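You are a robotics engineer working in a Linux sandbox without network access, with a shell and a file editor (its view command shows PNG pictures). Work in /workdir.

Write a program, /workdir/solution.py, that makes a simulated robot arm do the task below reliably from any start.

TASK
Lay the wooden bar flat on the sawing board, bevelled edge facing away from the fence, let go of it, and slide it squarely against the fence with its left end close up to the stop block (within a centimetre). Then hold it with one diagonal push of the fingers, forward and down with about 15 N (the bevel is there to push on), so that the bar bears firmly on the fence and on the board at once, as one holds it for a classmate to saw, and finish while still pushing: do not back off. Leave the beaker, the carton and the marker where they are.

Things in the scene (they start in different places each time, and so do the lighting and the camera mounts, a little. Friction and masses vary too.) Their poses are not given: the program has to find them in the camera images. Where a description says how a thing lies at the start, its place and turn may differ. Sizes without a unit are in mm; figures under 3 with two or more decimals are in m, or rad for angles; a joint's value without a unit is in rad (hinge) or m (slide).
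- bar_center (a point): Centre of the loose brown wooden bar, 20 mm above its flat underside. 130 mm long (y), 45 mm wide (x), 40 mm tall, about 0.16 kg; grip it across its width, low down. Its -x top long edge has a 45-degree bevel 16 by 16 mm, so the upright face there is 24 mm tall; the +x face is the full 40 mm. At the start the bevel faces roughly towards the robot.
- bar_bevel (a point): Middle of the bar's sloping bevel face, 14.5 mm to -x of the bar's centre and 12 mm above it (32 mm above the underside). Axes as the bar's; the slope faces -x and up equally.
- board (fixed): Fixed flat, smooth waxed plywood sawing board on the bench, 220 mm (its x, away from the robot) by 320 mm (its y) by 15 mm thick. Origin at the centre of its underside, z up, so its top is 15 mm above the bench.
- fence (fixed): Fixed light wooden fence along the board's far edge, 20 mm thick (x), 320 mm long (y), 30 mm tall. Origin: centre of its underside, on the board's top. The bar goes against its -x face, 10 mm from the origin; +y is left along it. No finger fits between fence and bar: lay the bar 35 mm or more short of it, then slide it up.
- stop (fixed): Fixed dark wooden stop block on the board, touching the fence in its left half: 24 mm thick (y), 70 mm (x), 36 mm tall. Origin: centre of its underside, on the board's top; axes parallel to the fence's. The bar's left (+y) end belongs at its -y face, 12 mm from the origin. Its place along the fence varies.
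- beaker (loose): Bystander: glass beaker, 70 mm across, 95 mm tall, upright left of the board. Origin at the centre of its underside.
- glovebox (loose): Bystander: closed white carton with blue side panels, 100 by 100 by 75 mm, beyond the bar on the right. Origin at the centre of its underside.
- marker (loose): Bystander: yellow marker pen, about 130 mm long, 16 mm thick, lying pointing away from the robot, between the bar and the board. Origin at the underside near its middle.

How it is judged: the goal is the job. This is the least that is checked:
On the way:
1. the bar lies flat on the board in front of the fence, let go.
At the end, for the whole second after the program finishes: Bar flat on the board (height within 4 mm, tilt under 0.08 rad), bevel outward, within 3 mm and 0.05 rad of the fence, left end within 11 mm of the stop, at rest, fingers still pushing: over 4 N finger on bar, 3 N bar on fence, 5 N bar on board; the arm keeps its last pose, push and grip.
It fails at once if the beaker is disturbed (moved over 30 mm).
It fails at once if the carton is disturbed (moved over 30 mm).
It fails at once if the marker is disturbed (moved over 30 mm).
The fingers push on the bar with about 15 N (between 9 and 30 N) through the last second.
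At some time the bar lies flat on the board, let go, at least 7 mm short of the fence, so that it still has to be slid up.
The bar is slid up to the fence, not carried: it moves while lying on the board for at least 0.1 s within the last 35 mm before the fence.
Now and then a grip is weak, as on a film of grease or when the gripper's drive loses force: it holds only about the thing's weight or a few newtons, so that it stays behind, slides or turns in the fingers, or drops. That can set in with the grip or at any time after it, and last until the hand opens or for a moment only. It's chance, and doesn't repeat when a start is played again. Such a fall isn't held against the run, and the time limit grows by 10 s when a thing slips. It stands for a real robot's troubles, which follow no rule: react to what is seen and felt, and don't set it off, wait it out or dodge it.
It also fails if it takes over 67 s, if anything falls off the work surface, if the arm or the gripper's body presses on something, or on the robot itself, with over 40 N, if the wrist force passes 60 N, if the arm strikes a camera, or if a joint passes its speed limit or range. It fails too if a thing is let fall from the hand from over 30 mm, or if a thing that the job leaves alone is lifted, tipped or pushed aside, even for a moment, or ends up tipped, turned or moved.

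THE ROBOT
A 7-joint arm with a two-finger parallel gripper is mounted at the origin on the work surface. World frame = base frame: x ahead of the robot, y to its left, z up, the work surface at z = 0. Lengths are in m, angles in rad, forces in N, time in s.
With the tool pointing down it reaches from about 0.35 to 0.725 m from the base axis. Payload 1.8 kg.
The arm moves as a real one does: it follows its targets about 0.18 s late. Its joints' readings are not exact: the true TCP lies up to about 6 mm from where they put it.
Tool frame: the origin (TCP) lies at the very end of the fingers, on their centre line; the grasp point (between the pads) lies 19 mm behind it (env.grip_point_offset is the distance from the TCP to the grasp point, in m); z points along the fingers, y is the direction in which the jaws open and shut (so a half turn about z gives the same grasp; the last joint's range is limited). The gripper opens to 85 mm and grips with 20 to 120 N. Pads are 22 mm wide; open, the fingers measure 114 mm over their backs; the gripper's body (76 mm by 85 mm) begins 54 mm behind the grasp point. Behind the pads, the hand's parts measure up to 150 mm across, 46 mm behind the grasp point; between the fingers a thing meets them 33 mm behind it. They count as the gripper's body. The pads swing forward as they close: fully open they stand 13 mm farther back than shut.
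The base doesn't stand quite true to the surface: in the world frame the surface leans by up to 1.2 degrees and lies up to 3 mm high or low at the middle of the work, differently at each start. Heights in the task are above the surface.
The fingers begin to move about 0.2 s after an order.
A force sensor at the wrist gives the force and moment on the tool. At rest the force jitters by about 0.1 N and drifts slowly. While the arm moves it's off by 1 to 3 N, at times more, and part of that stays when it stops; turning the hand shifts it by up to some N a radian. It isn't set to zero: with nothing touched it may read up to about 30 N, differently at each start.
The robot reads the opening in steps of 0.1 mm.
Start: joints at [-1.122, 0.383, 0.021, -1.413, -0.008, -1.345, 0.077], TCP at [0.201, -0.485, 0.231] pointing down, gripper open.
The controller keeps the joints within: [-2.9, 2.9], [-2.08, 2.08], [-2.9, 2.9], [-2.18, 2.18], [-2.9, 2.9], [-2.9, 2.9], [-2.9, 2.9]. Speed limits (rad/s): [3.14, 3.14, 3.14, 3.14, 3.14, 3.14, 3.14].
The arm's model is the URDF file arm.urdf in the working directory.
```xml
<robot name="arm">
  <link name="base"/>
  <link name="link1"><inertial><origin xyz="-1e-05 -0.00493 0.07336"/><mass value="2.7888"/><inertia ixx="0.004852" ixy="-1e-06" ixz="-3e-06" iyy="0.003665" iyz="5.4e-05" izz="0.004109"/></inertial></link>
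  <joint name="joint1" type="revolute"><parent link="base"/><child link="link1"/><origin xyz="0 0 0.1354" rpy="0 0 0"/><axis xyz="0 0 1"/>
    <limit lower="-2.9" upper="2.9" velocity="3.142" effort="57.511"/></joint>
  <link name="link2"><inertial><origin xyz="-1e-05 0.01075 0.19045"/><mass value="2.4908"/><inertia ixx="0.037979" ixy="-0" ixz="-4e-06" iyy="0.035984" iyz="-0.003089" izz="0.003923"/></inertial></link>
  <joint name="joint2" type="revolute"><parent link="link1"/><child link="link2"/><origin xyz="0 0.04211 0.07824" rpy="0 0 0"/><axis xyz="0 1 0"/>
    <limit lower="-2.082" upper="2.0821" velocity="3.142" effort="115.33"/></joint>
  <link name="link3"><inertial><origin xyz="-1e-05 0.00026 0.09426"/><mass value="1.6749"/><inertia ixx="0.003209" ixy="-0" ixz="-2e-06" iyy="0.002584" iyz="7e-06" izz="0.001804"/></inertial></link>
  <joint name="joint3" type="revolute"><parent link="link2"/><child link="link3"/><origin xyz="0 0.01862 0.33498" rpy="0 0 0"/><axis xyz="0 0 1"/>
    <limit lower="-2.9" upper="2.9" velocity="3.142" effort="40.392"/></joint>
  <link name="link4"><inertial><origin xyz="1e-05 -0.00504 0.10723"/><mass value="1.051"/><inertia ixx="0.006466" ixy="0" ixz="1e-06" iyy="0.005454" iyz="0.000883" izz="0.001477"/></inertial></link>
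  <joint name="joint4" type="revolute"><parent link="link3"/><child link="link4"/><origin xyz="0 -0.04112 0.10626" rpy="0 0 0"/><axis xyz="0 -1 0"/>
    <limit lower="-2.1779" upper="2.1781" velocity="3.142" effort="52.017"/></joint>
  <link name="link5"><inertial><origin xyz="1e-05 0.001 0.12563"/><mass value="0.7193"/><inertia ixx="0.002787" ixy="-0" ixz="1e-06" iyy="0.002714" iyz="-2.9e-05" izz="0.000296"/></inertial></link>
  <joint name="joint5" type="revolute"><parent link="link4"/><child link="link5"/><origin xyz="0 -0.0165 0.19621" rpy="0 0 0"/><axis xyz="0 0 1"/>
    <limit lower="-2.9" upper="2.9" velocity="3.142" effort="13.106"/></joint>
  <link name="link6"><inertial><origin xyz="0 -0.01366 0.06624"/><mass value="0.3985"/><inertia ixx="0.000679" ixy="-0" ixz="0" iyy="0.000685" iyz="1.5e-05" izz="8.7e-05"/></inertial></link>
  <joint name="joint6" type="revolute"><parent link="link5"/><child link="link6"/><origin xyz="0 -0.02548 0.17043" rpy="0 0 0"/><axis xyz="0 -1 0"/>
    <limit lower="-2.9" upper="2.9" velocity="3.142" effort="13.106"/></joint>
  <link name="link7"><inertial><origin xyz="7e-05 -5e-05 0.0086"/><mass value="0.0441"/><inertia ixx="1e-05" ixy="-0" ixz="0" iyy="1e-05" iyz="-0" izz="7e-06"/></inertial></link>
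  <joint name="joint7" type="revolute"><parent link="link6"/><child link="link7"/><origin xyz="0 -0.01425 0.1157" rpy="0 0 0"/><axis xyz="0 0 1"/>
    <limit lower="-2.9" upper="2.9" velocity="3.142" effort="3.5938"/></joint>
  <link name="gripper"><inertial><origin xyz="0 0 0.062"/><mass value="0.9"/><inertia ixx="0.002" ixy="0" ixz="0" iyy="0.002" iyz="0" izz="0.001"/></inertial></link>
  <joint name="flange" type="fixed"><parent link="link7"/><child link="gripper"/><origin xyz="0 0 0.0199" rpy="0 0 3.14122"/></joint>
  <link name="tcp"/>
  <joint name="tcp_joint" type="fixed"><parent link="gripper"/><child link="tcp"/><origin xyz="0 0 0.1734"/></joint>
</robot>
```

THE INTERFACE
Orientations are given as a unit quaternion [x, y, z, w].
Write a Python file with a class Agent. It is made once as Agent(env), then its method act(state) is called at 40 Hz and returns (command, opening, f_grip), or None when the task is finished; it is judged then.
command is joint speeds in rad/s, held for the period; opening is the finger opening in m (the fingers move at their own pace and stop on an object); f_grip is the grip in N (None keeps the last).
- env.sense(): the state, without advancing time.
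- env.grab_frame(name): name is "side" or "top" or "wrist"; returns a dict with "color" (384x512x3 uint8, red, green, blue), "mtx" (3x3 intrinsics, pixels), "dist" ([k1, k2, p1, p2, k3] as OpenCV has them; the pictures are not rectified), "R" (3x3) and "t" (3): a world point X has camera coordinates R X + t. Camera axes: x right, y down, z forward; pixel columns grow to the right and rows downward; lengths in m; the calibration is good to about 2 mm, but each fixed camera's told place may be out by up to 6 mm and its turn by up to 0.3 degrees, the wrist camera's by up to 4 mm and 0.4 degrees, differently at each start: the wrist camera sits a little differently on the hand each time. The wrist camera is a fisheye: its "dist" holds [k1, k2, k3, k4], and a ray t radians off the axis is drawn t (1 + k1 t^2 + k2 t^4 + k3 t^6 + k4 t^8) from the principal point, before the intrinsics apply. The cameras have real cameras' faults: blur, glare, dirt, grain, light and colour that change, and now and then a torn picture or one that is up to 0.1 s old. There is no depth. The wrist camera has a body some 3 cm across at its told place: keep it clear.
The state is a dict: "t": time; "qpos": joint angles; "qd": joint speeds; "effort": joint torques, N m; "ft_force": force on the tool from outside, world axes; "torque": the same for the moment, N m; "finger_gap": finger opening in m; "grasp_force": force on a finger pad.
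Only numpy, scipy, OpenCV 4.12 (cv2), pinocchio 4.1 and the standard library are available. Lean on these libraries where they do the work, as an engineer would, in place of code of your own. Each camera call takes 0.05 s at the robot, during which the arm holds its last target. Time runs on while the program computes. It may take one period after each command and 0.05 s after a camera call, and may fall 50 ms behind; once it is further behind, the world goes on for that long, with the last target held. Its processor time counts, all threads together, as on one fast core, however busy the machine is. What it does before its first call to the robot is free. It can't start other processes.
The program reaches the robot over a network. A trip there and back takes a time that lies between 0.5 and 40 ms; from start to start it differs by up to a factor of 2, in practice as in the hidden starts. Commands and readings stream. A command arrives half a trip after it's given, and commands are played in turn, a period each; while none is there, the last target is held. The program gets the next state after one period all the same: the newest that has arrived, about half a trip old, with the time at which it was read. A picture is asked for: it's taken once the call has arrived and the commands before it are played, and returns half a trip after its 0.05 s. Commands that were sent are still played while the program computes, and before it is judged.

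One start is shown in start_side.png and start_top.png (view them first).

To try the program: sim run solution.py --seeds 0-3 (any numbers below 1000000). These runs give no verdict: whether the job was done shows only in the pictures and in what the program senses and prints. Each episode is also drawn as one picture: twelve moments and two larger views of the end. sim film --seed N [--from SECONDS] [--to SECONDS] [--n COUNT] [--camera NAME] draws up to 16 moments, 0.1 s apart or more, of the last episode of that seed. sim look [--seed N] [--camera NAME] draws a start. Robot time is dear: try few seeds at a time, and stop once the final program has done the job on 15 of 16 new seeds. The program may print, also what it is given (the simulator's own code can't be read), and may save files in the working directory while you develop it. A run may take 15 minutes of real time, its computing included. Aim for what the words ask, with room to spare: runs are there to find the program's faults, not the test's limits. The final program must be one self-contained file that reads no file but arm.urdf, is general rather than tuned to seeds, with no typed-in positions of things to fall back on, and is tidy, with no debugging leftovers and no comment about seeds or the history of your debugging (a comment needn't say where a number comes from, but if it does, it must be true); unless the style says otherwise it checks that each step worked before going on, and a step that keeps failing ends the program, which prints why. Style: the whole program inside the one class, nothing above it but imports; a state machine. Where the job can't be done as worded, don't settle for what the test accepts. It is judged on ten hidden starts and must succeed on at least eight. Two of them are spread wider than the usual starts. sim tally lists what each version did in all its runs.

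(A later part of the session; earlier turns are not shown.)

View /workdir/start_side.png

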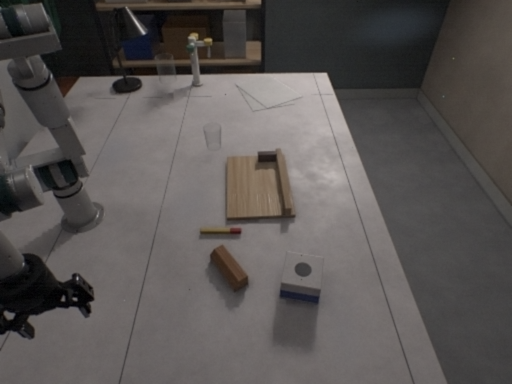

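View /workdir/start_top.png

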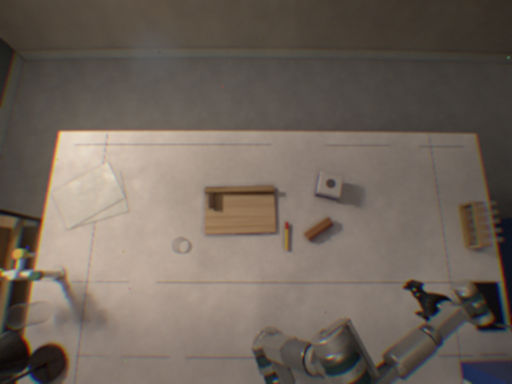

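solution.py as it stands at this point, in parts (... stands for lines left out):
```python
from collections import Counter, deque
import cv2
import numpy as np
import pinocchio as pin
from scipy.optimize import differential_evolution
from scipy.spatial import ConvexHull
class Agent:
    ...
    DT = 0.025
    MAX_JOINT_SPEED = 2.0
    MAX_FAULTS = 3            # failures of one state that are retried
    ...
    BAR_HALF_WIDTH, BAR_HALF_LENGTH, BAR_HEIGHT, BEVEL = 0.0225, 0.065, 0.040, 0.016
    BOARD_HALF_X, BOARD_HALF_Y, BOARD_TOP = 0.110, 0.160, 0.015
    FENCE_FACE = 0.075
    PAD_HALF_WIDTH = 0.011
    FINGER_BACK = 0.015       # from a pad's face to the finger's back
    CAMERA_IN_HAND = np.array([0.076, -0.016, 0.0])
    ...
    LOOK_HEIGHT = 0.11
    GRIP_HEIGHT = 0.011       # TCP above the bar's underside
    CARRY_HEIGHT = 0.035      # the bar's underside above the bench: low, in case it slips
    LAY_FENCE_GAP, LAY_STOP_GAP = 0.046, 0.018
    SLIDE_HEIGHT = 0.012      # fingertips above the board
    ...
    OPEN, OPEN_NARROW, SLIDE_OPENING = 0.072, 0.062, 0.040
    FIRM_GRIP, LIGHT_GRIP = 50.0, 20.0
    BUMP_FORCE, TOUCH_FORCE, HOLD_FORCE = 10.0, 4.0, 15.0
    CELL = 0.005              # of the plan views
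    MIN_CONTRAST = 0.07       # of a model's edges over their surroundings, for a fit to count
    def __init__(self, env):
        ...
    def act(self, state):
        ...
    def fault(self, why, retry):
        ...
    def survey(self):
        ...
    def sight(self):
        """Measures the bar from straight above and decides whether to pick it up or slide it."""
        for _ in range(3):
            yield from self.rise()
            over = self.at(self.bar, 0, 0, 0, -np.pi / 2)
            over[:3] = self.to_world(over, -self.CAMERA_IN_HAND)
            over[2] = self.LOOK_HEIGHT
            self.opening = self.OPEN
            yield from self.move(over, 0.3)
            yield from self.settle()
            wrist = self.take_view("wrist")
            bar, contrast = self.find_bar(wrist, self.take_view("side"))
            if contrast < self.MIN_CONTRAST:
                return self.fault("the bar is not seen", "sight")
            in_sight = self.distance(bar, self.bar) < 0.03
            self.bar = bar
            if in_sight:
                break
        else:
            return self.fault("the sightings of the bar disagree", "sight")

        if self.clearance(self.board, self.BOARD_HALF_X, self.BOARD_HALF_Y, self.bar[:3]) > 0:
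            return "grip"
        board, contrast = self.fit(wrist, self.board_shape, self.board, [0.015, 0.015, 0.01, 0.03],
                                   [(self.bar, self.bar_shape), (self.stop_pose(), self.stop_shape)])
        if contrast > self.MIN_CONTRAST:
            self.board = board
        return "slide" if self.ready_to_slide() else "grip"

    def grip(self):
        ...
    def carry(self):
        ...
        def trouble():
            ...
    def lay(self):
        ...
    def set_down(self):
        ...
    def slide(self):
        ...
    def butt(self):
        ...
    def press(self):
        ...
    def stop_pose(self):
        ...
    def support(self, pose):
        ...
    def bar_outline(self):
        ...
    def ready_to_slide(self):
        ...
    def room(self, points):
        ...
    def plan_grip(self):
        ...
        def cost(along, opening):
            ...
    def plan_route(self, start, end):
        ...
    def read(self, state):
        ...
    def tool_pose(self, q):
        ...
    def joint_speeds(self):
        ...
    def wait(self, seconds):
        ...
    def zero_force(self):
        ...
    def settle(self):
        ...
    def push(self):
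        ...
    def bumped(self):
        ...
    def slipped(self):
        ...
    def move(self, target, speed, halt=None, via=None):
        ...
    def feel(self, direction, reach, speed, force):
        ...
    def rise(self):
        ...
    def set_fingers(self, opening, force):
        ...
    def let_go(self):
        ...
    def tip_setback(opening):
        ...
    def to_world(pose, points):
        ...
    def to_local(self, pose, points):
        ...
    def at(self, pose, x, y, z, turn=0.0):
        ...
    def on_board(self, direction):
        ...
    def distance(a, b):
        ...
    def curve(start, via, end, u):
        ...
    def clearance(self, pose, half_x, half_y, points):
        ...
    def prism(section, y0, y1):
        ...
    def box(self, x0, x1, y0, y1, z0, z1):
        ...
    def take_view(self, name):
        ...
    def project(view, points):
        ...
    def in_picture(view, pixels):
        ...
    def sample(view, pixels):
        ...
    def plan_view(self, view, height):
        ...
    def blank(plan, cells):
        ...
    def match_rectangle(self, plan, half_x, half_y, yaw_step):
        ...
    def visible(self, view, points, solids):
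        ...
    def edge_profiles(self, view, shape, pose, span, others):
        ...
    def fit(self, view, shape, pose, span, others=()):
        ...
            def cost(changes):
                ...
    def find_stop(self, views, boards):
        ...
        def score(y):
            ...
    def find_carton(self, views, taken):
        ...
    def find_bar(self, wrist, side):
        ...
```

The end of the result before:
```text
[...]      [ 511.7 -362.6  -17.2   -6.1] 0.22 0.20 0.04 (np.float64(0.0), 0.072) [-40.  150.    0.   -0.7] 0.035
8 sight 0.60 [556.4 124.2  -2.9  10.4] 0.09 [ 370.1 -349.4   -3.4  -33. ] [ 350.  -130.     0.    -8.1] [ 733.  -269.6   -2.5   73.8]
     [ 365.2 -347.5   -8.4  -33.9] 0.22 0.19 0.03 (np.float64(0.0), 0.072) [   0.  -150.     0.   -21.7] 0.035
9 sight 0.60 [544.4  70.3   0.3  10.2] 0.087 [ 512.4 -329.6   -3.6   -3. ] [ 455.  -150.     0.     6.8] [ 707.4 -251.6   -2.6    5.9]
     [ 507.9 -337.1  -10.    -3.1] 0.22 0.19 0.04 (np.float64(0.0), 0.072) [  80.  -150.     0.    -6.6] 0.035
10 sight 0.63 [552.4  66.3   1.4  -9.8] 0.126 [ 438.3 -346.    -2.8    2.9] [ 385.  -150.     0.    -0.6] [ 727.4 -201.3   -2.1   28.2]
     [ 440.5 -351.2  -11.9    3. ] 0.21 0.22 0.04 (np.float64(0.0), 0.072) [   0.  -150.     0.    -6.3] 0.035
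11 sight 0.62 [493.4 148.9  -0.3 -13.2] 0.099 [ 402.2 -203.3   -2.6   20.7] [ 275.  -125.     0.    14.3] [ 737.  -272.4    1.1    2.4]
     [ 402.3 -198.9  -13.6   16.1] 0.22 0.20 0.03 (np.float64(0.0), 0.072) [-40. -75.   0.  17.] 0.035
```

```bash
cd /workdir; python - <<'E'
s=open('solution.py').read()
s=s.replace("""            in_sight = self.distance""","""            bar[2] = (bar[2] + self.support(bar)) / 2
            in_sight = self.distance""")
open('solution.py','w').write(s)
E
cat > dev/wrap.py <<'E'

import pickle as _p
_Base = Agent
class Agent(_Base):
    def __init__(s, env):
        s.L=[]; s.V=[]; s.last=None
        super().__init__(env)
    def pp(s,p): return None if p is None else np.r_[p[:3]*1000,np.degrees(p[3])].round(1).tolist()
    def take_view(s,n):
        v=super().take_view(n); s.V.append((s.sensed['t'],n,dict(v,image=v['image'].astype(np.uint8)),s.hand.copy(),None if s.bar is None else s.bar.copy(),None if s.board is None else s.board.copy(),s.stop_y)); return v
    def find_bar(s,*a):
        r=super().find_bar(*a); print('      find_bar',s.pp(r[0]),'%.2f'%r[1],'prior',s.pp(s.bar)); return r
    def feel(s,d,*a):
        r=yield from super().feel(d,*a)
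        print('      feel %.1f'%s.sensed['t'],np.round(d,1),r,'world z %.1f'%(s.hand[2]*1000),'board',(s.to_local(s.board,s.hand[:3])*1000).round(1)); return r
    def act(s, st):
        r=super().act(st)
        s.L.append((st['t'],s.state,s.hand.copy(),s.goal.copy(),s.push(),st['finger_gap'],st['grasp_force'],np.array(st['qpos']),np.array(st['ft_force']),np.array(st['torque'])))
        if s.state!=s.last:
            s.last=s.state; print('  > %.1f'%st['t'],s.state,'bar',s.pp(s.bar),'board',s.pp(s.board),s.stop_y and round(s.stop_y,3),'gap %.1f'%(st['finger_gap']*1000))
        if r is None or len(s.L)%400==0:
            if r is None:
                for n in ('wrist','side','top'): s.take_view(n)
            name='dev/data/r_%04d.pkl'%(abs(int(s.V[1][2]['t'][0]*1e6))%10000)
            _p.dump((s.L,s.V),open(name,'wb'))
            if r is None: print(name, 'push',s.to_world([0,0,0,-s.board[3]],s.push()).round(1))
        return r
E
cat > dev/go.sh <<'E'
cd /workdir; cat solution.py dev/wrap.py $2 > dev/logged.py; sim run dev/logged.py --seeds $1
E
sh dev/go.sh 0-1
```

```text
seed 0: stopped at 67.00 s: out of time (67.0 s, 1.18 s of it while the program computed)
  peaks (forces smoothed over 0.04 s; joint_speed as a share of its limit): {'wrist_N': 14.37, 'joint_speed': 0.59}
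  printed:
      > 0.0 survey bar None board None None gap 85.3
      > 0.1 sight bar [579.7, -310.3, -3.2, -27.5] board [623.6, 57.7, 1.0, -14.0] 0.126 gap 85.3
          find_bar [576.6, -313.0, -11.9, -28.0] 0.22 prior [579.7, -310.3, -3.2, -27.5]
      > 3.2 grip bar [576.6, -313.0, -5.4, -28.0] board [623.6, 57.7, 1.0, -14.0] 0.126 gap 72.0
          feel 7.2 [ 0  0 -1] False world z 5.7 board [  40.9 -382.8    4.7]
      > 7.7 carry bar [576.6, -315.4, -5.1, -27.9] board [623.6, 57.7, 1.0, -14.0] 0.126 gap 44.1
      > 11.3 lay bar [644.3, 97.9, 29.8, -14.2] board [623.6, 57.7, 1.0, -14.0] 0.126 gap 44.1
          feel 13.4 [ 0  0 -1] True world z 25.4 board [10.4 35.2 24.3]
      > 13.9 sight bar [644.3, 97.9, 16.0, -14.2] board [623.6, 57.7, 1.0, -14.0] 0.126 gap 62.0
          find_bar [646.7, 102.5, 18.0, -14.4] 0.21 prior [644.3, 97.9, 16.0, -14.2]
      > 15.4 slide bar [646.7, 102.5, 17.0, -14.4] board [622.0, 53.0, -3.5, -14.1] 0.126 gap 72.0
          feel 20.6 [ 0  0 -1] True world z 13.5 board [-39.6  54.1  17. ]
          feel 24.0 [ 1.  -0.2  0. ] True world z 28.7 board [17.6 54.2 27.3]
      > 24.3 butt bar [684.7, 93.0, 16.4, -14.1] board [622.0, 53.0, 1.4, -14.1] 0.126 gap 40.0
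          feel 28.4 [0.2 1.  0. ] True world z 34.5 board [ 49.4 -19.9  33.1]
      > 28.8 press bar [686.2, 98.9, 16.4, -14.1] board [622.0, 53.0, 1.4, -14.1] 0.126 gap -0.0
          feel 33.7 [ 0.7 -0.2 -0.7] True world z 46.3 board [27.8 60.8 44.9]
    43.7 s, press: the push did not become steady; trying again
      > 43.7 sight bar [686.2, 98.9, 16.4, -14.1] board [622.0, 53.0, 1.4, -14.1] 0.126 gap -0.0
          find_bar [687.9, 97.7, 20.6, -13.9] 0.17 prior [686.2, 98.9, 16.4, -14.1]
      > 46.4 slide bar [687.9, 97.7, 18.5, -13.9] board [620.2, 48.9, -8.5, -13.7] 0.126 gap 72.0
          feel 51.3 [ 0  0 -1] True world z 13.2 board [ 2.9 63.3 21.8]
          feel 53.7 [ 1.  -0.2  0. ] True world z 27.9 board [18.8 64.8 26.8]
      > 54.0 butt bar [686.0, 98.1, 16.1, -13.7] board [620.2, 48.9, 1.1, -13.7] 0.126 gap 40.0
          feel 58.5 [0.2 1.  0. ] True world z 34.2 board [ 50.8 -15.9  33.1]
      > 58.9 press bar [686.2, 98.9, 16.1, -13.7] board [620.2, 48.9, 1.1, -13.7] 0.126 gap -0.0
          feel 63.8 [ 0.7 -0.2 -0.7] True world z 45.9 board [29.1 65.1 44.7]
seed 1: stopped at 67.00 s: out of time (67.0 s, 1.16 s of it while the program computed)
  peaks (forces smoothed over 0.04 s; joint_speed as a share of its limit): {'wrist_N': 14.61, 'joint_speed': 0.6}
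  printed:
      > 0.0 survey bar None board None None gap 85.3
      > 0.1 sight bar [538.4, -231.8, -3.5, 21.1] board [615.3, 81.6, -2.1, 15.3] 0.06 gap 85.3
          find_bar [536.3, -237.4, -14.9, 21.4] 0.26 prior [538.4, -231.8, -3.5, 21.1]
      > 3.1 grip bar [536.3, -237.4, -8.5, 21.4] board [615.3, 81.6, -2.1, 15.3] 0.06 gap 72.0
          feel 7.1 [ 0  0 -1] False world z 2.5 board [-160.5 -287.6    4.6]
      > 7.6 carry bar [537.7, -238.9, -8.3, 21.8] board [615.3, 81.6, -2.1, 15.3] 0.06 gap 44.2
      > 10.6 lay bar [629.3, 62.3, 27.2, 15.5] board [615.3, 81.6, -2.1, 15.3] 0.06 gap 44.2
          feel 13.3 [ 0  0 -1] True world z 15.7 board [  8.9 -22.3  17.8]
      > 13.8 sight bar [629.3, 62.3, 12.9, 15.5] board [615.3, 81.6, -2.1, 15.3] 0.06 gap 62.0
          find_bar [632.6, 71.7, 22.6, 15.5] 0.22 prior [629.3, 62.3, 12.9, 15.5]
      > 15.3 slide bar [632.6, 71.7, 17.8, 15.5] board [613.1, 85.2, -2.2, 16.3] 0.06 gap 72.0
          feel 21.1 [ 0  0 -1] True world z 9.7 board [-36.5 -18.6  11.9]
          feel 24.4 [1.  0.3 0. ] True world z 24.9 board [ 19.  -17.5  27.4]
      > 24.8 butt bar [668.6, 82.2, 12.5, 16.3] board [613.1, 85.2, -2.5, 16.3] 0.06 gap 40.0
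          feel 28.4 [-0.3  1.   0. ] True world z 31.8 board [ 47.8 -93.7  34.3]
      > 28.9 press bar [667.3, 86.7, 12.5, 16.3] board [613.1, 85.2, -2.5, 16.3] 0.06 gap -0.0
          feel 34.1 [ 0.7  0.2 -0.7] True world z 41.2 board [ 30.7 -12.5  43.6]
    44.1 s, press: the push did not become steady; trying again
      > 44.1 sight bar [667.3, 86.7, 12.5, 16.3] board [613.1, 85.2, -2.5, 16.3] 0.06 gap -0.0
          find_bar [667.7, 88.7, 2.8, 15.7] 0.15 prior [667.3, 86.7, 12.5, 16.3]
      > 46.8 slide bar [667.7, 88.7, 7.7, 15.7] board [616.4, 86.2, 1.3, 15.9] 0.06 gap 72.0
          feel 52.9 [ 0  0 -1] True world z 8.8 board [ -1.3 -11.7   7.5]
          feel 55.0 [1.  0.3 0. ] True world z 24.1 board [ 15.8 -11.5  27.4]
      > 55.3 butt bar [667.0, 88.5, 11.7, 15.9] board [616.4, 86.2, -3.3, 15.9] 0.06 gap 40.0
          feel 58.8 [-0.3  1.   0. ] True world z 31.1 board [ 44.4 -93.6  34.4]
      > 59.3 press bar [667.5, 86.7, 11.7, 15.9] board [616.4, 86.2, -3.3, 15.9] 0.06 gap -0.0
          feel 64.3 [ 0.7  0.2 -0.7] True world z 40.8 board [ 26.9 -12.4  44.1]
seed 0 drawn, picture: /workdir/pics/film_15_0.png
seed 1 drawn, picture: /workdir/pics/film_15_1.png
2 run
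```

```bash
cd /workdir; cat > dev/lg.py <<'E'
import pickle,sys,numpy as np
np.set_printoptions(precision=1,suppress=True,linewidth=200)
L,V=pickle.load(open(f'dev/data/r_{sys.argv[1]}.pkl','rb')); a,b,n=float(sys.argv[2]),float(sys.argv[3]),int(sys.argv[4])
B=V[-1][5]; c,s=np.cos(B[3]),np.sin(B[3]); R=np.array([[c,s,0],[-s,c,0],[0,0,1]])
for l in [l for l in L if a<=l[0]<=b][::n]:
    print('%.2f'%l[0],l[1],R@(l[2][:3]-B[:3])*1000,R@(l[3][:3]-B[:3])*1000,'F',R@l[4],'gap %.1f gf %.1f'%(l[5]*1000,l[6]))
E
python dev/lg.py 3739 32 44 8; python dev/lg.py 3739 12.9 13.9 2;python dev/lg.py 3739 20.2 21 2; python dev/lg.py 3739 22 29 6
```

View /workdir/pics/film_15_0.png

```text
32.01 press [20.9 60.6 51.4] [16.9 65.2 48.7] F [ 0.1 -0.1 -0.1] gap 0.0 gf 0.0
32.21 press [21.7 60.7 50.5] [17.8 65.2 47.8] F [ 0.   0.  -0.3] gap 0.0 gf 0.0
32.41 press [22.6 60.7 49.7] [18.6 65.2 47. ] F [ 0.1 -0.1 -0.1] gap 0.0 gf 0.0
32.61 press [23.4 60.7 48.8] [19.5 65.2 46.1] F [ 0.1  0.1 -0.1] gap 0.0 gf 0.0
32.81 press [24.3 60.7 48. ] [20.3 65.2 45.3] F [ 0.2  0.2 -0.5] gap 0.0 gf 0.0
33.01 press [25.1 60.7 47.1] [21.2 65.2 44.4] F [ 0.4  0.2 -0.2] gap 0.0 gf 0.0
33.21 press [26.  60.8 46.3] [22.  65.2 43.6] F [-0.1 -0.3 -0.3] gap 0.0 gf 0.0
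33.41 press [26.9 60.8 45.4] [22.9 65.2 42.7] F [-0.  -0.  -0.2] gap 0.0 gf 0.0
33.61 press [27.4 60.8 44.9] [23.7 65.2 41.9] F [ 1.6  0.4 -1.9] gap 0.0 gf 1.4
33.81 press [28.2 60.8 44.8] [23.5 65.2 42.1] F [ 3.1  0.9 -4.8] gap 0.0 gf 2.8
34.01 press [28.2 60.7 44.8] [23.9 65.2 41.9] F [ 3.4  0.9 -5.9] gap 0.0 gf 3.3
34.21 press [28.6 60.7 44.8] [24.2 65.1 41.7] F [ 3.9  1.1 -6.3] gap -0.0 gf 3.6
34.41 press [28.6 60.7 44.7] [24.5 65.  41.5] F [ 4.8  1.3 -7.4] gap -0.0 gf 4.3
34.61 press [28.7 60.7 44.7] [24.8 65.  41.3] F [ 5.4  1.6 -8.1] gap -0.0 gf 4.8
34.81 press [28.7 60.7 44.7] [25.  64.9 41.2] F [ 5.9  1.6 -8.9] gap -0.0 gf 5.2
35.01 press [28.7 60.8 44.7] [25.2 64.8 41.2] F [ 6.4  1.8 -9.4] gap -0.0 gf 5.6
35.21 press [28.7 60.8 44.7] [25.4 64.7 41.1] F [ 6.9  1.9 -9.8] gap -0.0 gf 5.9
35.41 press [28.8 60.8 44.7] [25.6 64.6 41.1] F [  7.3   2.  -10.2] gap -0.0 gf 6.1
35.61 press [28.8 60.8 44.7] [25.8 64.5 41.1] F [  7.6   2.1 -10.4] gap -0.0 gf 6.3
35.81 press [28.8 60.8 44.7] [25.9 64.4 41.1] F [  7.8   2.  -10.6] gap -0.0 gf 6.5
36.01 press [28.8 60.8 44.7] [26.  64.3 41.1] F [  8.1   2.1 -10.8] gap -0.0 gf 6.6
36.21 press [28.8 60.8 44.7] [26.2 64.2 41.1] F [  8.2   2.2 -10.9] gap -0.0 gf 6.7
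36.41 press [28.8 60.8 44.7] [26.3 64.1 41.1] F [  8.4   2.1 -10.9] gap -0.0 gf 6.8
36.61 press [28.8 60.8 44.7] [26.4 64.  41.1] F [  8.4   2.  -11. ] gap -0.0 gf 6.8
36.81 press [28.8 60.8 44.7] [26.5 63.9 41.2] F [  8.6   2.1 -11.1] gap -0.0 gf 6.9
37.01 press [28.8 60.8 44.7] [26.6 63.8 41.2] F [  8.6   1.9 -11.2] gap -0.0 gf 6.9
37.21 press [28.8 60.8 44.7] [26.7 63.7 41.2] F [  8.8   2.  -11.2] gap -0.0 gf 7.0
37.41 press [28.8 60.8 44.7] [26.8 63.6 41.2] F [  8.8   2.  -11.2] gap -0.0 gf 7.0
37.61 press [28.8 60.8 44.7] [26.9 63.5 41.3] F [  8.9   2.  -11.2] gap -0.0 gf 7.0
37.81 press [28.8 60.8 44.7] [27.  63.4 41.3] F [  9.    2.  -11.2] gap -0.0 gf 7.0
38.01 press [28.8 60.8 44.7] [27.  63.3 41.3] F [  8.9   2.  -11.2] gap -0.0 gf 7.0
38.21 press [28.8 60.8 44.7] [27.1 63.2 41.4] F [  9.    2.  -11.2] gap -0.0 gf 7.1
38.41 press [28.8 60.8 44.7] [27.2 63.1 41.4] F [  9.    2.  -11.2] gap -0.0 gf 7.1
38.61 press [28.8 60.8 44.7] [27.3 63.  41.4] F [  9.1   1.9 -11.2] gap -0.0 gf 7.1
38.81 press [28.8 60.8 44.7] [27.3 62.9 41.5] F [  9.1   1.8 -11.2] gap -0.0 gf 7.1
39.01 press [28.8 60.8 44.7] [27.4 62.8 41.5] F [  9.    1.7 -11.2] gap -0.0 gf 7.1
39.21 press [28.8 60.8 44.7] [27.5 62.7 41.5] F [  9.3   1.7 -11.1] gap -0.0 gf 7.1
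39.41 press [28.8 60.8 44.7] [27.6 62.6 41.5] F [  9.3   1.6 -11.1] gap -0.0 gf 7.1
39.61 press [28.8 60.8 44.8] [27.6 62.6 41.6] F [  9.3   1.6 -11.1] gap -0.0 gf 7.1
39.81 press [28.8 60.8 44.8] [27.7 62.5 41.6] F [  9.4   1.6 -11.1] gap -0.0 gf 7.2
40.01 press [28.8 60.8 44.8] [27.7 62.4 41.6] F [  9.4   1.5 -11.1] gap -0.0 gf 7.2
40.21 press [28.8 60.8 44.8] [27.8 62.3 41.6] F [  9.4   1.4 -11. ] gap -0.0 gf 7.2
40.41 press [28.8 60.8 44.8] [27.9 62.3 41.6] F [  9.5   1.4 -11. ] gap -0.0 gf 7.2
40.61 press [28.8 60.8 44.8] [27.9 62.2 41.7] F [  9.5   1.5 -11. ] gap -0.0 gf 7.2
40.81 press [28.8 60.8 44.8] [28.  62.1 41.7] F [  9.5   1.4 -11.1] gap -0.0 gf 7.2
41.01 press [28.8 60.8 44.8] [28.  62.  41.7] F [  9.6   1.4 -11.1] gap -0.0 gf 7.2
41.21 press [28.8 60.8 44.8] [28.1 62.  41.7] F [  9.6   1.4 -11.1] gap -0.0 gf 7.2
41.41 press [28.8 60.8 44.8] [28.1 61.9 41.8] F [  9.7   1.3 -11. ] gap -0.0 gf 7.2
41.61 press [28.8 60.8 44.8] [28.2 61.8 41.8] F [  9.6   1.3 -11. ] gap -0.0 gf 7.2
41.81 press [28.8 60.8 44.8] [28.2 61.8 41.8] F [  9.8   1.2 -11. ] gap -0.0 gf 7.2
42.01 press [28.8 60.8 44.8] [28.3 61.7 41.8] F [  9.7   1.3 -11. ] gap -0.0 gf 7.2
42.21 press [28.8 60.8 44.8] [28.3 61.7 41.8] F [  9.7   1.2 -10.9] gap -0.0 gf 7.2
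42.41 press [28.8 60.8 44.8] [28.4 61.6 41.9] F [  9.7   1.3 -10.9] gap -0.0 gf 7.2
42.61 press [28.8 60.8 44.8] [28.4 61.5 41.9] F [  9.8   1.2 -11. ] gap -0.0 gf 7.2
42.81 press [28.8 60.8 44.8] [28.4 61.5 41.9] F [  9.8   1.2 -10.9] gap -0.0 gf 7.2
43.01 press [28.8 60.8 44.8] [28.5 61.4 41.9] F [  9.8   1.2 -10.9] gap -0.0 gf 7.2
43.21 press [28.8 60.8 44.8] [28.5 61.3 41.9] F [  9.9   1.2 -10.9] gap -0.0 gf 7.3
43.41 press [28.8 60.8 44.8] [28.6 61.3 41.9] F [  9.9   1.  -10.8] gap -0.0 gf 7.3
43.61 press [28.8 60.8 44.8] [28.6 61.2 41.9] F [  9.9   1.1 -10.9] gap -0.0 gf 7.3
43.81 sight [28.8 60.8 44.8] [28.6 61.2 47.6] F [ 10.    1.1 -10.9] gap -0.0 gf 7.2
12.92 lay [10.6 40.1 28. ] [ 5.7 44.4 23.8] F [-0.3 -0.  -0.2] gap 44.1 gf 53.5
12.97 lay [10.5 40.1 27.4] [ 5.7 44.4 23.2] F [-0.5  0.  -0.4] gap 44.1 gf 53.5
13.02 lay [10.5 40.2 26.8] [ 5.7 44.4 22.6] F [-0.6  0.2 -0.4] gap 44.1 gf 53.5
13.07 lay [10.5 40.1 26.2] [ 5.7 44.4 22. ] F [-0.7 -0.1 -0.4] gap 44.1 gf 53.5
13.12 lay [10.5 40.1 25.6] [ 5.7 44.4 21.4] F [-0.4 -0.4 -0.4] gap 44.1 gf 53.5
13.17 lay [10.4 40.1 24.9] [ 5.7 44.4 20.8] F [-0.3 -0.1 -0.5] gap 44.1 gf 53.5
13.22 lay [10.4 40.2 24.3] [ 5.7 44.4 20.2] F [-0.2 -0.2 -0.5] gap 44.1 gf 53.5
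13.27 lay [10.6 40.2 24.1] [ 5.7 44.4 19.6] F [ 0.1 -0.4 -1.3] gap 44.1 gf 53.9
13.32 lay [10.7 40.1 24. ] [ 5.7 44.4 19. ] F [ 0.4 -0.2 -3.1] gap 44.1 gf 54.3
13.37 lay [10.7 40.1 24. ] [ 5.7 44.4 18.4] F [ 1.1  0.1 -5.5] gap 44.1 gf 54.7
13.42 lay [10.7 40.1 23.9] [ 5.7 44.4 20.5] F [ 1.9  0.2 -8.2] gap 44.1 gf 55.3
13.47 lay [10.7 40.1 23.9] [ 5.7 44.4 20.5] F [  2.7   0.3 -10.1] gap 44.1 gf 55.4
13.52 lay [10.7 40.1 23.9] [ 5.7 44.4 20.5] F [  2.9   0.4 -10.4] gap 44.1 gf 55.4
13.57 lay [10.7 40.1 23.9] [ 5.7 44.4 20.5] F [  2.9   0.4 -10.5] gap 44.1 gf 55.4
13.62 lay [11.3 40.2 23.3] [ 5.7 44.4 20.5] F [ 2.   0.1 -7.6] gap 46.6 gf 0.0
13.67 lay [12.1 40.7 22.3] [ 5.7 44.4 20.5] F [-0.1 -0.1 -1.3] gap 53.5 gf 0.0
13.72 lay [12.1 40.5 22.5] [ 5.7 44.4 20.5] F [-0.3 -0.2 -1.9] gap 60.7 gf 0.0
13.77 lay [11.6 40.5 22.3] [ 5.7 44.4 20.5] F [-0.1 -0.2 -2.4] gap 62.0 gf 0.0
13.82 lay [10.9 40.  22.4] [ 5.7 44.4 20.5] F [-0.2  0.3 -2.2] gap 62.0 gf 0.0
13.87 sight [10.8 40.  22.3] [ 5.7 44.4 20.6] F [-0.   0.1 -2.2] gap 62.0 gf 0.0
20.21 slide [-39.7  54.1  16.2] [-44.7  58.1  12.1] F [-0.1  0.2 -0.3] gap 40.0 gf 0.0
20.26 slide [-39.7  54.1  15.6] [-44.7  58.1  11.5] F [ 0.   0.1 -0.2] gap 40.0 gf 0.0
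20.31 slide [-39.7  54.1  15. ] [-44.7  58.1  10.9] F [-0.2  0.1 -0.1] gap 40.0 gf 0.0
20.36 slide [-39.6  54.   14.4] [-44.7  58.1  10.3] F [-0.1  0.2  0. ] gap 40.0 gf 0.0
20.41 slide [-39.6  54.   13.8] [-44.7  58.1   9.7] F [-0.1  0.3 -0.1] gap 40.0 gf 0.0
20.46 slide [-39.7  54.1  13.2] [-44.7  58.1   9.1] F [-0.2  0.1 -0.1] gap 40.0 gf 0.0
20.51 slide [-39.6  54.1  12.6] [-44.7  58.1   8.5] F [-0.2  0.2 -0. ] gap 40.0 gf 0.0
20.56 slide [-39.6  54.1  12.2] [-44.7  58.1   7.9] F [-0.1  0.3 -1. ] gap 40.0 gf 1.3
20.61 slide [-39.6  54.1  12.1] [-44.7  58.1   7.3] F [ 0.6  0.5 -3.6] gap 40.0 gf 2.8
20.66 slide [-39.6  54.1  12.1] [-44.7  58.1   9.7] F [ 1.6  0.9 -6.1] gap 40.0 gf 3.7
20.71 slide [-39.6  54.1  12.1] [-44.7  58.1  11.1] F [ 2.3  1.2 -8. ] gap 40.0 gf 4.2
20.76 slide [-39.6  54.1  12.1] [-44.7  58.1  13.8] F [ 2.5  1.2 -8.3] gap 40.0 gf 4.2
20.81 slide [-39.6  54.1  12.1] [-44.7  58.1  17.3] F [ 2.5  1.3 -8.4] gap 40.0 gf 4.2
20.86 slide [-39.6  54.1  12.1] [-44.7  58.1  20.9] F [ 1.9  1.  -8.2] gap 40.0 gf 3.8
20.91 slide [-39.7  54.1  12.2] [-44.7  58.   23.6] F [ 0.2  0.2 -5.4] gap 40.0 gf 1.6
20.96 slide [-40.1  53.8  12.6] [-44.7  58.   25. ] F [-0.6  0.1 -1. ] gap 40.0 gf 0.0
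22.01 slide [-34.6  54.5  30.1] [-32.6  58.1  25.3] F [ 0.1 -0.1 -0.3] gap 40.0 gf 0.0
22.16 slide [-29.2  54.3  28.9] [-23.5  58.2  25.4] F [0.  0.4 0.3] gap 40.0 gf 0.0
22.31 slide [-21.6  54.3  27.9] [-13.8  58.2  25.6] F [ 0.3  0.3 -0.3] gap 40.0 gf 0.5
22.46 slide [-12.5  54.7  27.4] [-5.2 58.3 25.7] F [ 1.  -0.2 -0.4] gap 40.0 gf 0.4
22.61 slide [-3.6 54.4 27.3] [ 0.8 58.3 25.7] F [ 1.2  0.6 -0.6] gap 40.0 gf 0.4
22.76 slide [ 3.2 54.1 27.2] [ 3.7 58.4 25.8] F [ 0.5  0.2 -0.4] gap 40.0 gf 0.3
22.91 slide [ 7.1 54.  27.3] [ 4.2 58.4 25.8] F [ 0.2 -0.3  0.2] gap 40.0 gf 0.3
23.06 slide [ 8.7 54.  27.4] [ 6.  58.4 25.8] F [0.7 0.5 0.1] gap 40.0 gf 0.3
23.21 slide [10.2 54.1 27.5] [ 7.8 58.4 25.8] F [0.8 0.2 0.5] gap 40.0 gf 0.3
23.36 slide [12.  54.1 27.5] [ 9.6 58.4 25.8] F [0.6 0.1 0.4] gap 40.0 gf 0.3
23.51 slide [13.8 54.1 27.5] [11.4 58.4 25.8] F [0.5 0.  0.4] gap 40.0 gf 0.3
23.66 slide [15.6 54.1 27.5] [13.2 58.4 25.8] F [0.3 0.4 0.7] gap 40.0 gf 0.3
23.81 slide [17.3 53.9 27.5] [15.  58.4 25.8] F [0.3 0.2 0.2] gap 40.0 gf 0.5
23.96 slide [17.5 53.9 27.4] [16.8 58.4 25.8] F [ 3.7  1.6 -2. ] gap 40.0 gf 2.4
24.11 slide [17.5 54.6 26.9] [12.2 58.4 25.8] F [ 6.6  1.9 -2.8] gap 40.0 gf 3.6
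24.26 slide [17.4 54.9 26.3] [ 1.3 58.4 25.8] F [ 4.4  0.8 -3. ] gap 40.0 gf 1.8
24.41 butt [13.7 52.2 26.3] [ 0.7 56.9 25.9] F [-0.1  0.6 -0.1] gap 40.0 gf 0.0
24.56 butt [ 7.2 52.7 26.8] [ 0.4 42.  26.8] F [-0.   0.3 -0.5] gap 37.5 gf 0.0
24.71 butt [ 5.4 43.4 27.9] [-0.2 12.1 28.6] F [ 0.8 -0.7 -0.1] gap 15.4 gf 0.0
24.86 butt [ 5.4 17.3 29.9] [ -0.8 -19.1  30.5] F [ 0.  -0.6  0.7] gap 0.0 gf 0.0
25.01 butt [  4.1 -14.4  32. ] [ -1.2 -37.   31.6] F [0.3 1.2 0.2] gap 0.0 gf 0.0
25.16 butt [  5.2 -41.1  33.4] [ -1.2 -39.6  31.8] F [-0.3  2.2  0.3] gap 0.0 gf 0.0
25.31 butt [  3.3 -43.3  33.4] [  6.9 -39.6  31.8] F [-0.   0.7 -0.1] gap 0.0 gf 0.0
25.46 butt [  7.  -40.4  34.8] [ 27.8 -39.6  31.8] F [ 1.2 -0.6  0.3] gap 0.0 gf 0.0
25.61 butt [ 24.3 -42.4  35.3] [ 41.4 -39.6  31.8] F [-1.1  0.7  0.8] gap 0.0 gf 0.0
25.76 butt [ 39.8 -42.4  35.1] [ 42.3 -39.6  31.8] F [ 0.6  0.1 -0.6] gap 0.0 gf 0.0
25.91 butt [ 44.8 -43.1  34.6] [ 42.3 -39.6  31.8] F [-0.3  0.2  0. ] gap 0.0 gf 0.0
26.06 butt [ 45.9 -44.   34.1] [ 42.3 -39.6  31.8] F [-0.2  0.5 -0.4] gap 0.0 gf 0.0
26.21 butt [ 45.2 -44.8  33.7] [ 42.3 -39.6  31.8] F [-0.1  0.1  0.5] gap 0.0 gf 0.0
26.36 butt [ 45.2 -45.   33.5] [ 43.  -34.3  31.5] F [0.1 0.1 0.4] gap 0.0 gf 0.0
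26.51 butt [ 47.4 -43.6  33.5] [ 44.  -26.5  31.1] F [ 0.   0.1 -0. ] gap 0.0 gf 0.0
26.66 butt [ 48.9 -38.2  33. ] [ 44.1 -24.9  31. ] F [ 0.5 -0.7 -0.1] gap 0.0 gf 0.0
26.81 butt [ 48.  -30.4  32.8] [ 44.1 -23.1  31. ] F [0.4 0.7 0.7] gap 0.0 gf 0.0
26.96 butt [ 48.  -27.7  32.9] [ 44.1 -21.3  31. ] F [ 0.2 -0.1  0.4] gap 0.0 gf 0.0
27.11 butt [ 48.1 -26.8  32.8] [ 44.1 -19.5  31. ] F [-0.1  0.2  0.3] gap -0.0 gf 0.3
27.26 butt [ 48.5 -26.7  32.8] [ 44.1 -17.7  31. ] F [0.5 0.4 0.4] gap -0.0 gf 0.4
27.41 butt [ 49.2 -26.7  32.8] [ 44.1 -15.9  31. ] F [0.3 0.5 0.6] gap -0.0 gf 0.1
27.56 butt [ 48.8 -22.8  32.8] [ 44.1 -14.1  31. ] F [-0.2 -0.1  0. ] gap -0.0 gf 0.3
27.71 butt [ 48.5 -19.9  32.9] [ 44.1 -12.3  31. ] F [0.4 0.3 0.6] gap -0.0 gf 0.5
27.86 butt [ 48.9 -19.9  32.9] [ 44.1 -10.5  31. ] F [0.3 1.4 0.4] gap -0.0 gf 0.9
28.01 butt [ 49.5 -19.9  33. ] [44.1 -8.7 31. ] F [0.2 2.3 0.9] gap -0.0 gf 1.2
28.16 butt [ 49.4 -19.8  33. ] [44.1 -6.9 31. ] F [0.7 2.9 1. ] gap -0.0 gf 1.5
28.31 butt [ 49.4 -19.8  33.1] [44.1 -5.1 31. ] F [1.7 3.4 1.4] gap -0.0 gf 2.0
28.46 butt [ 49.4 -19.9  33.1] [44.  -7.4 31. ] F [2.8 5.9 0.6] gap -0.0 gf 3.1
28.61 butt [ 49.5 -19.9  33.1] [ 42.9 -18.9  31. ] F [2.6 6.  0.7] gap -0.0 gf 3.2
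28.76 butt [ 49.9 -19.8  32.2] [ 42.1 -26.6  31. ] F [ 0.   2.2 -1. ] gap -0.0 gf 1.0
28.91 press [ 45.9 -19.9  31.3] [ 42.7 -25.   35.6] F [-0.1  1.7 -0.3] gap -0.0 gf 0.3
```

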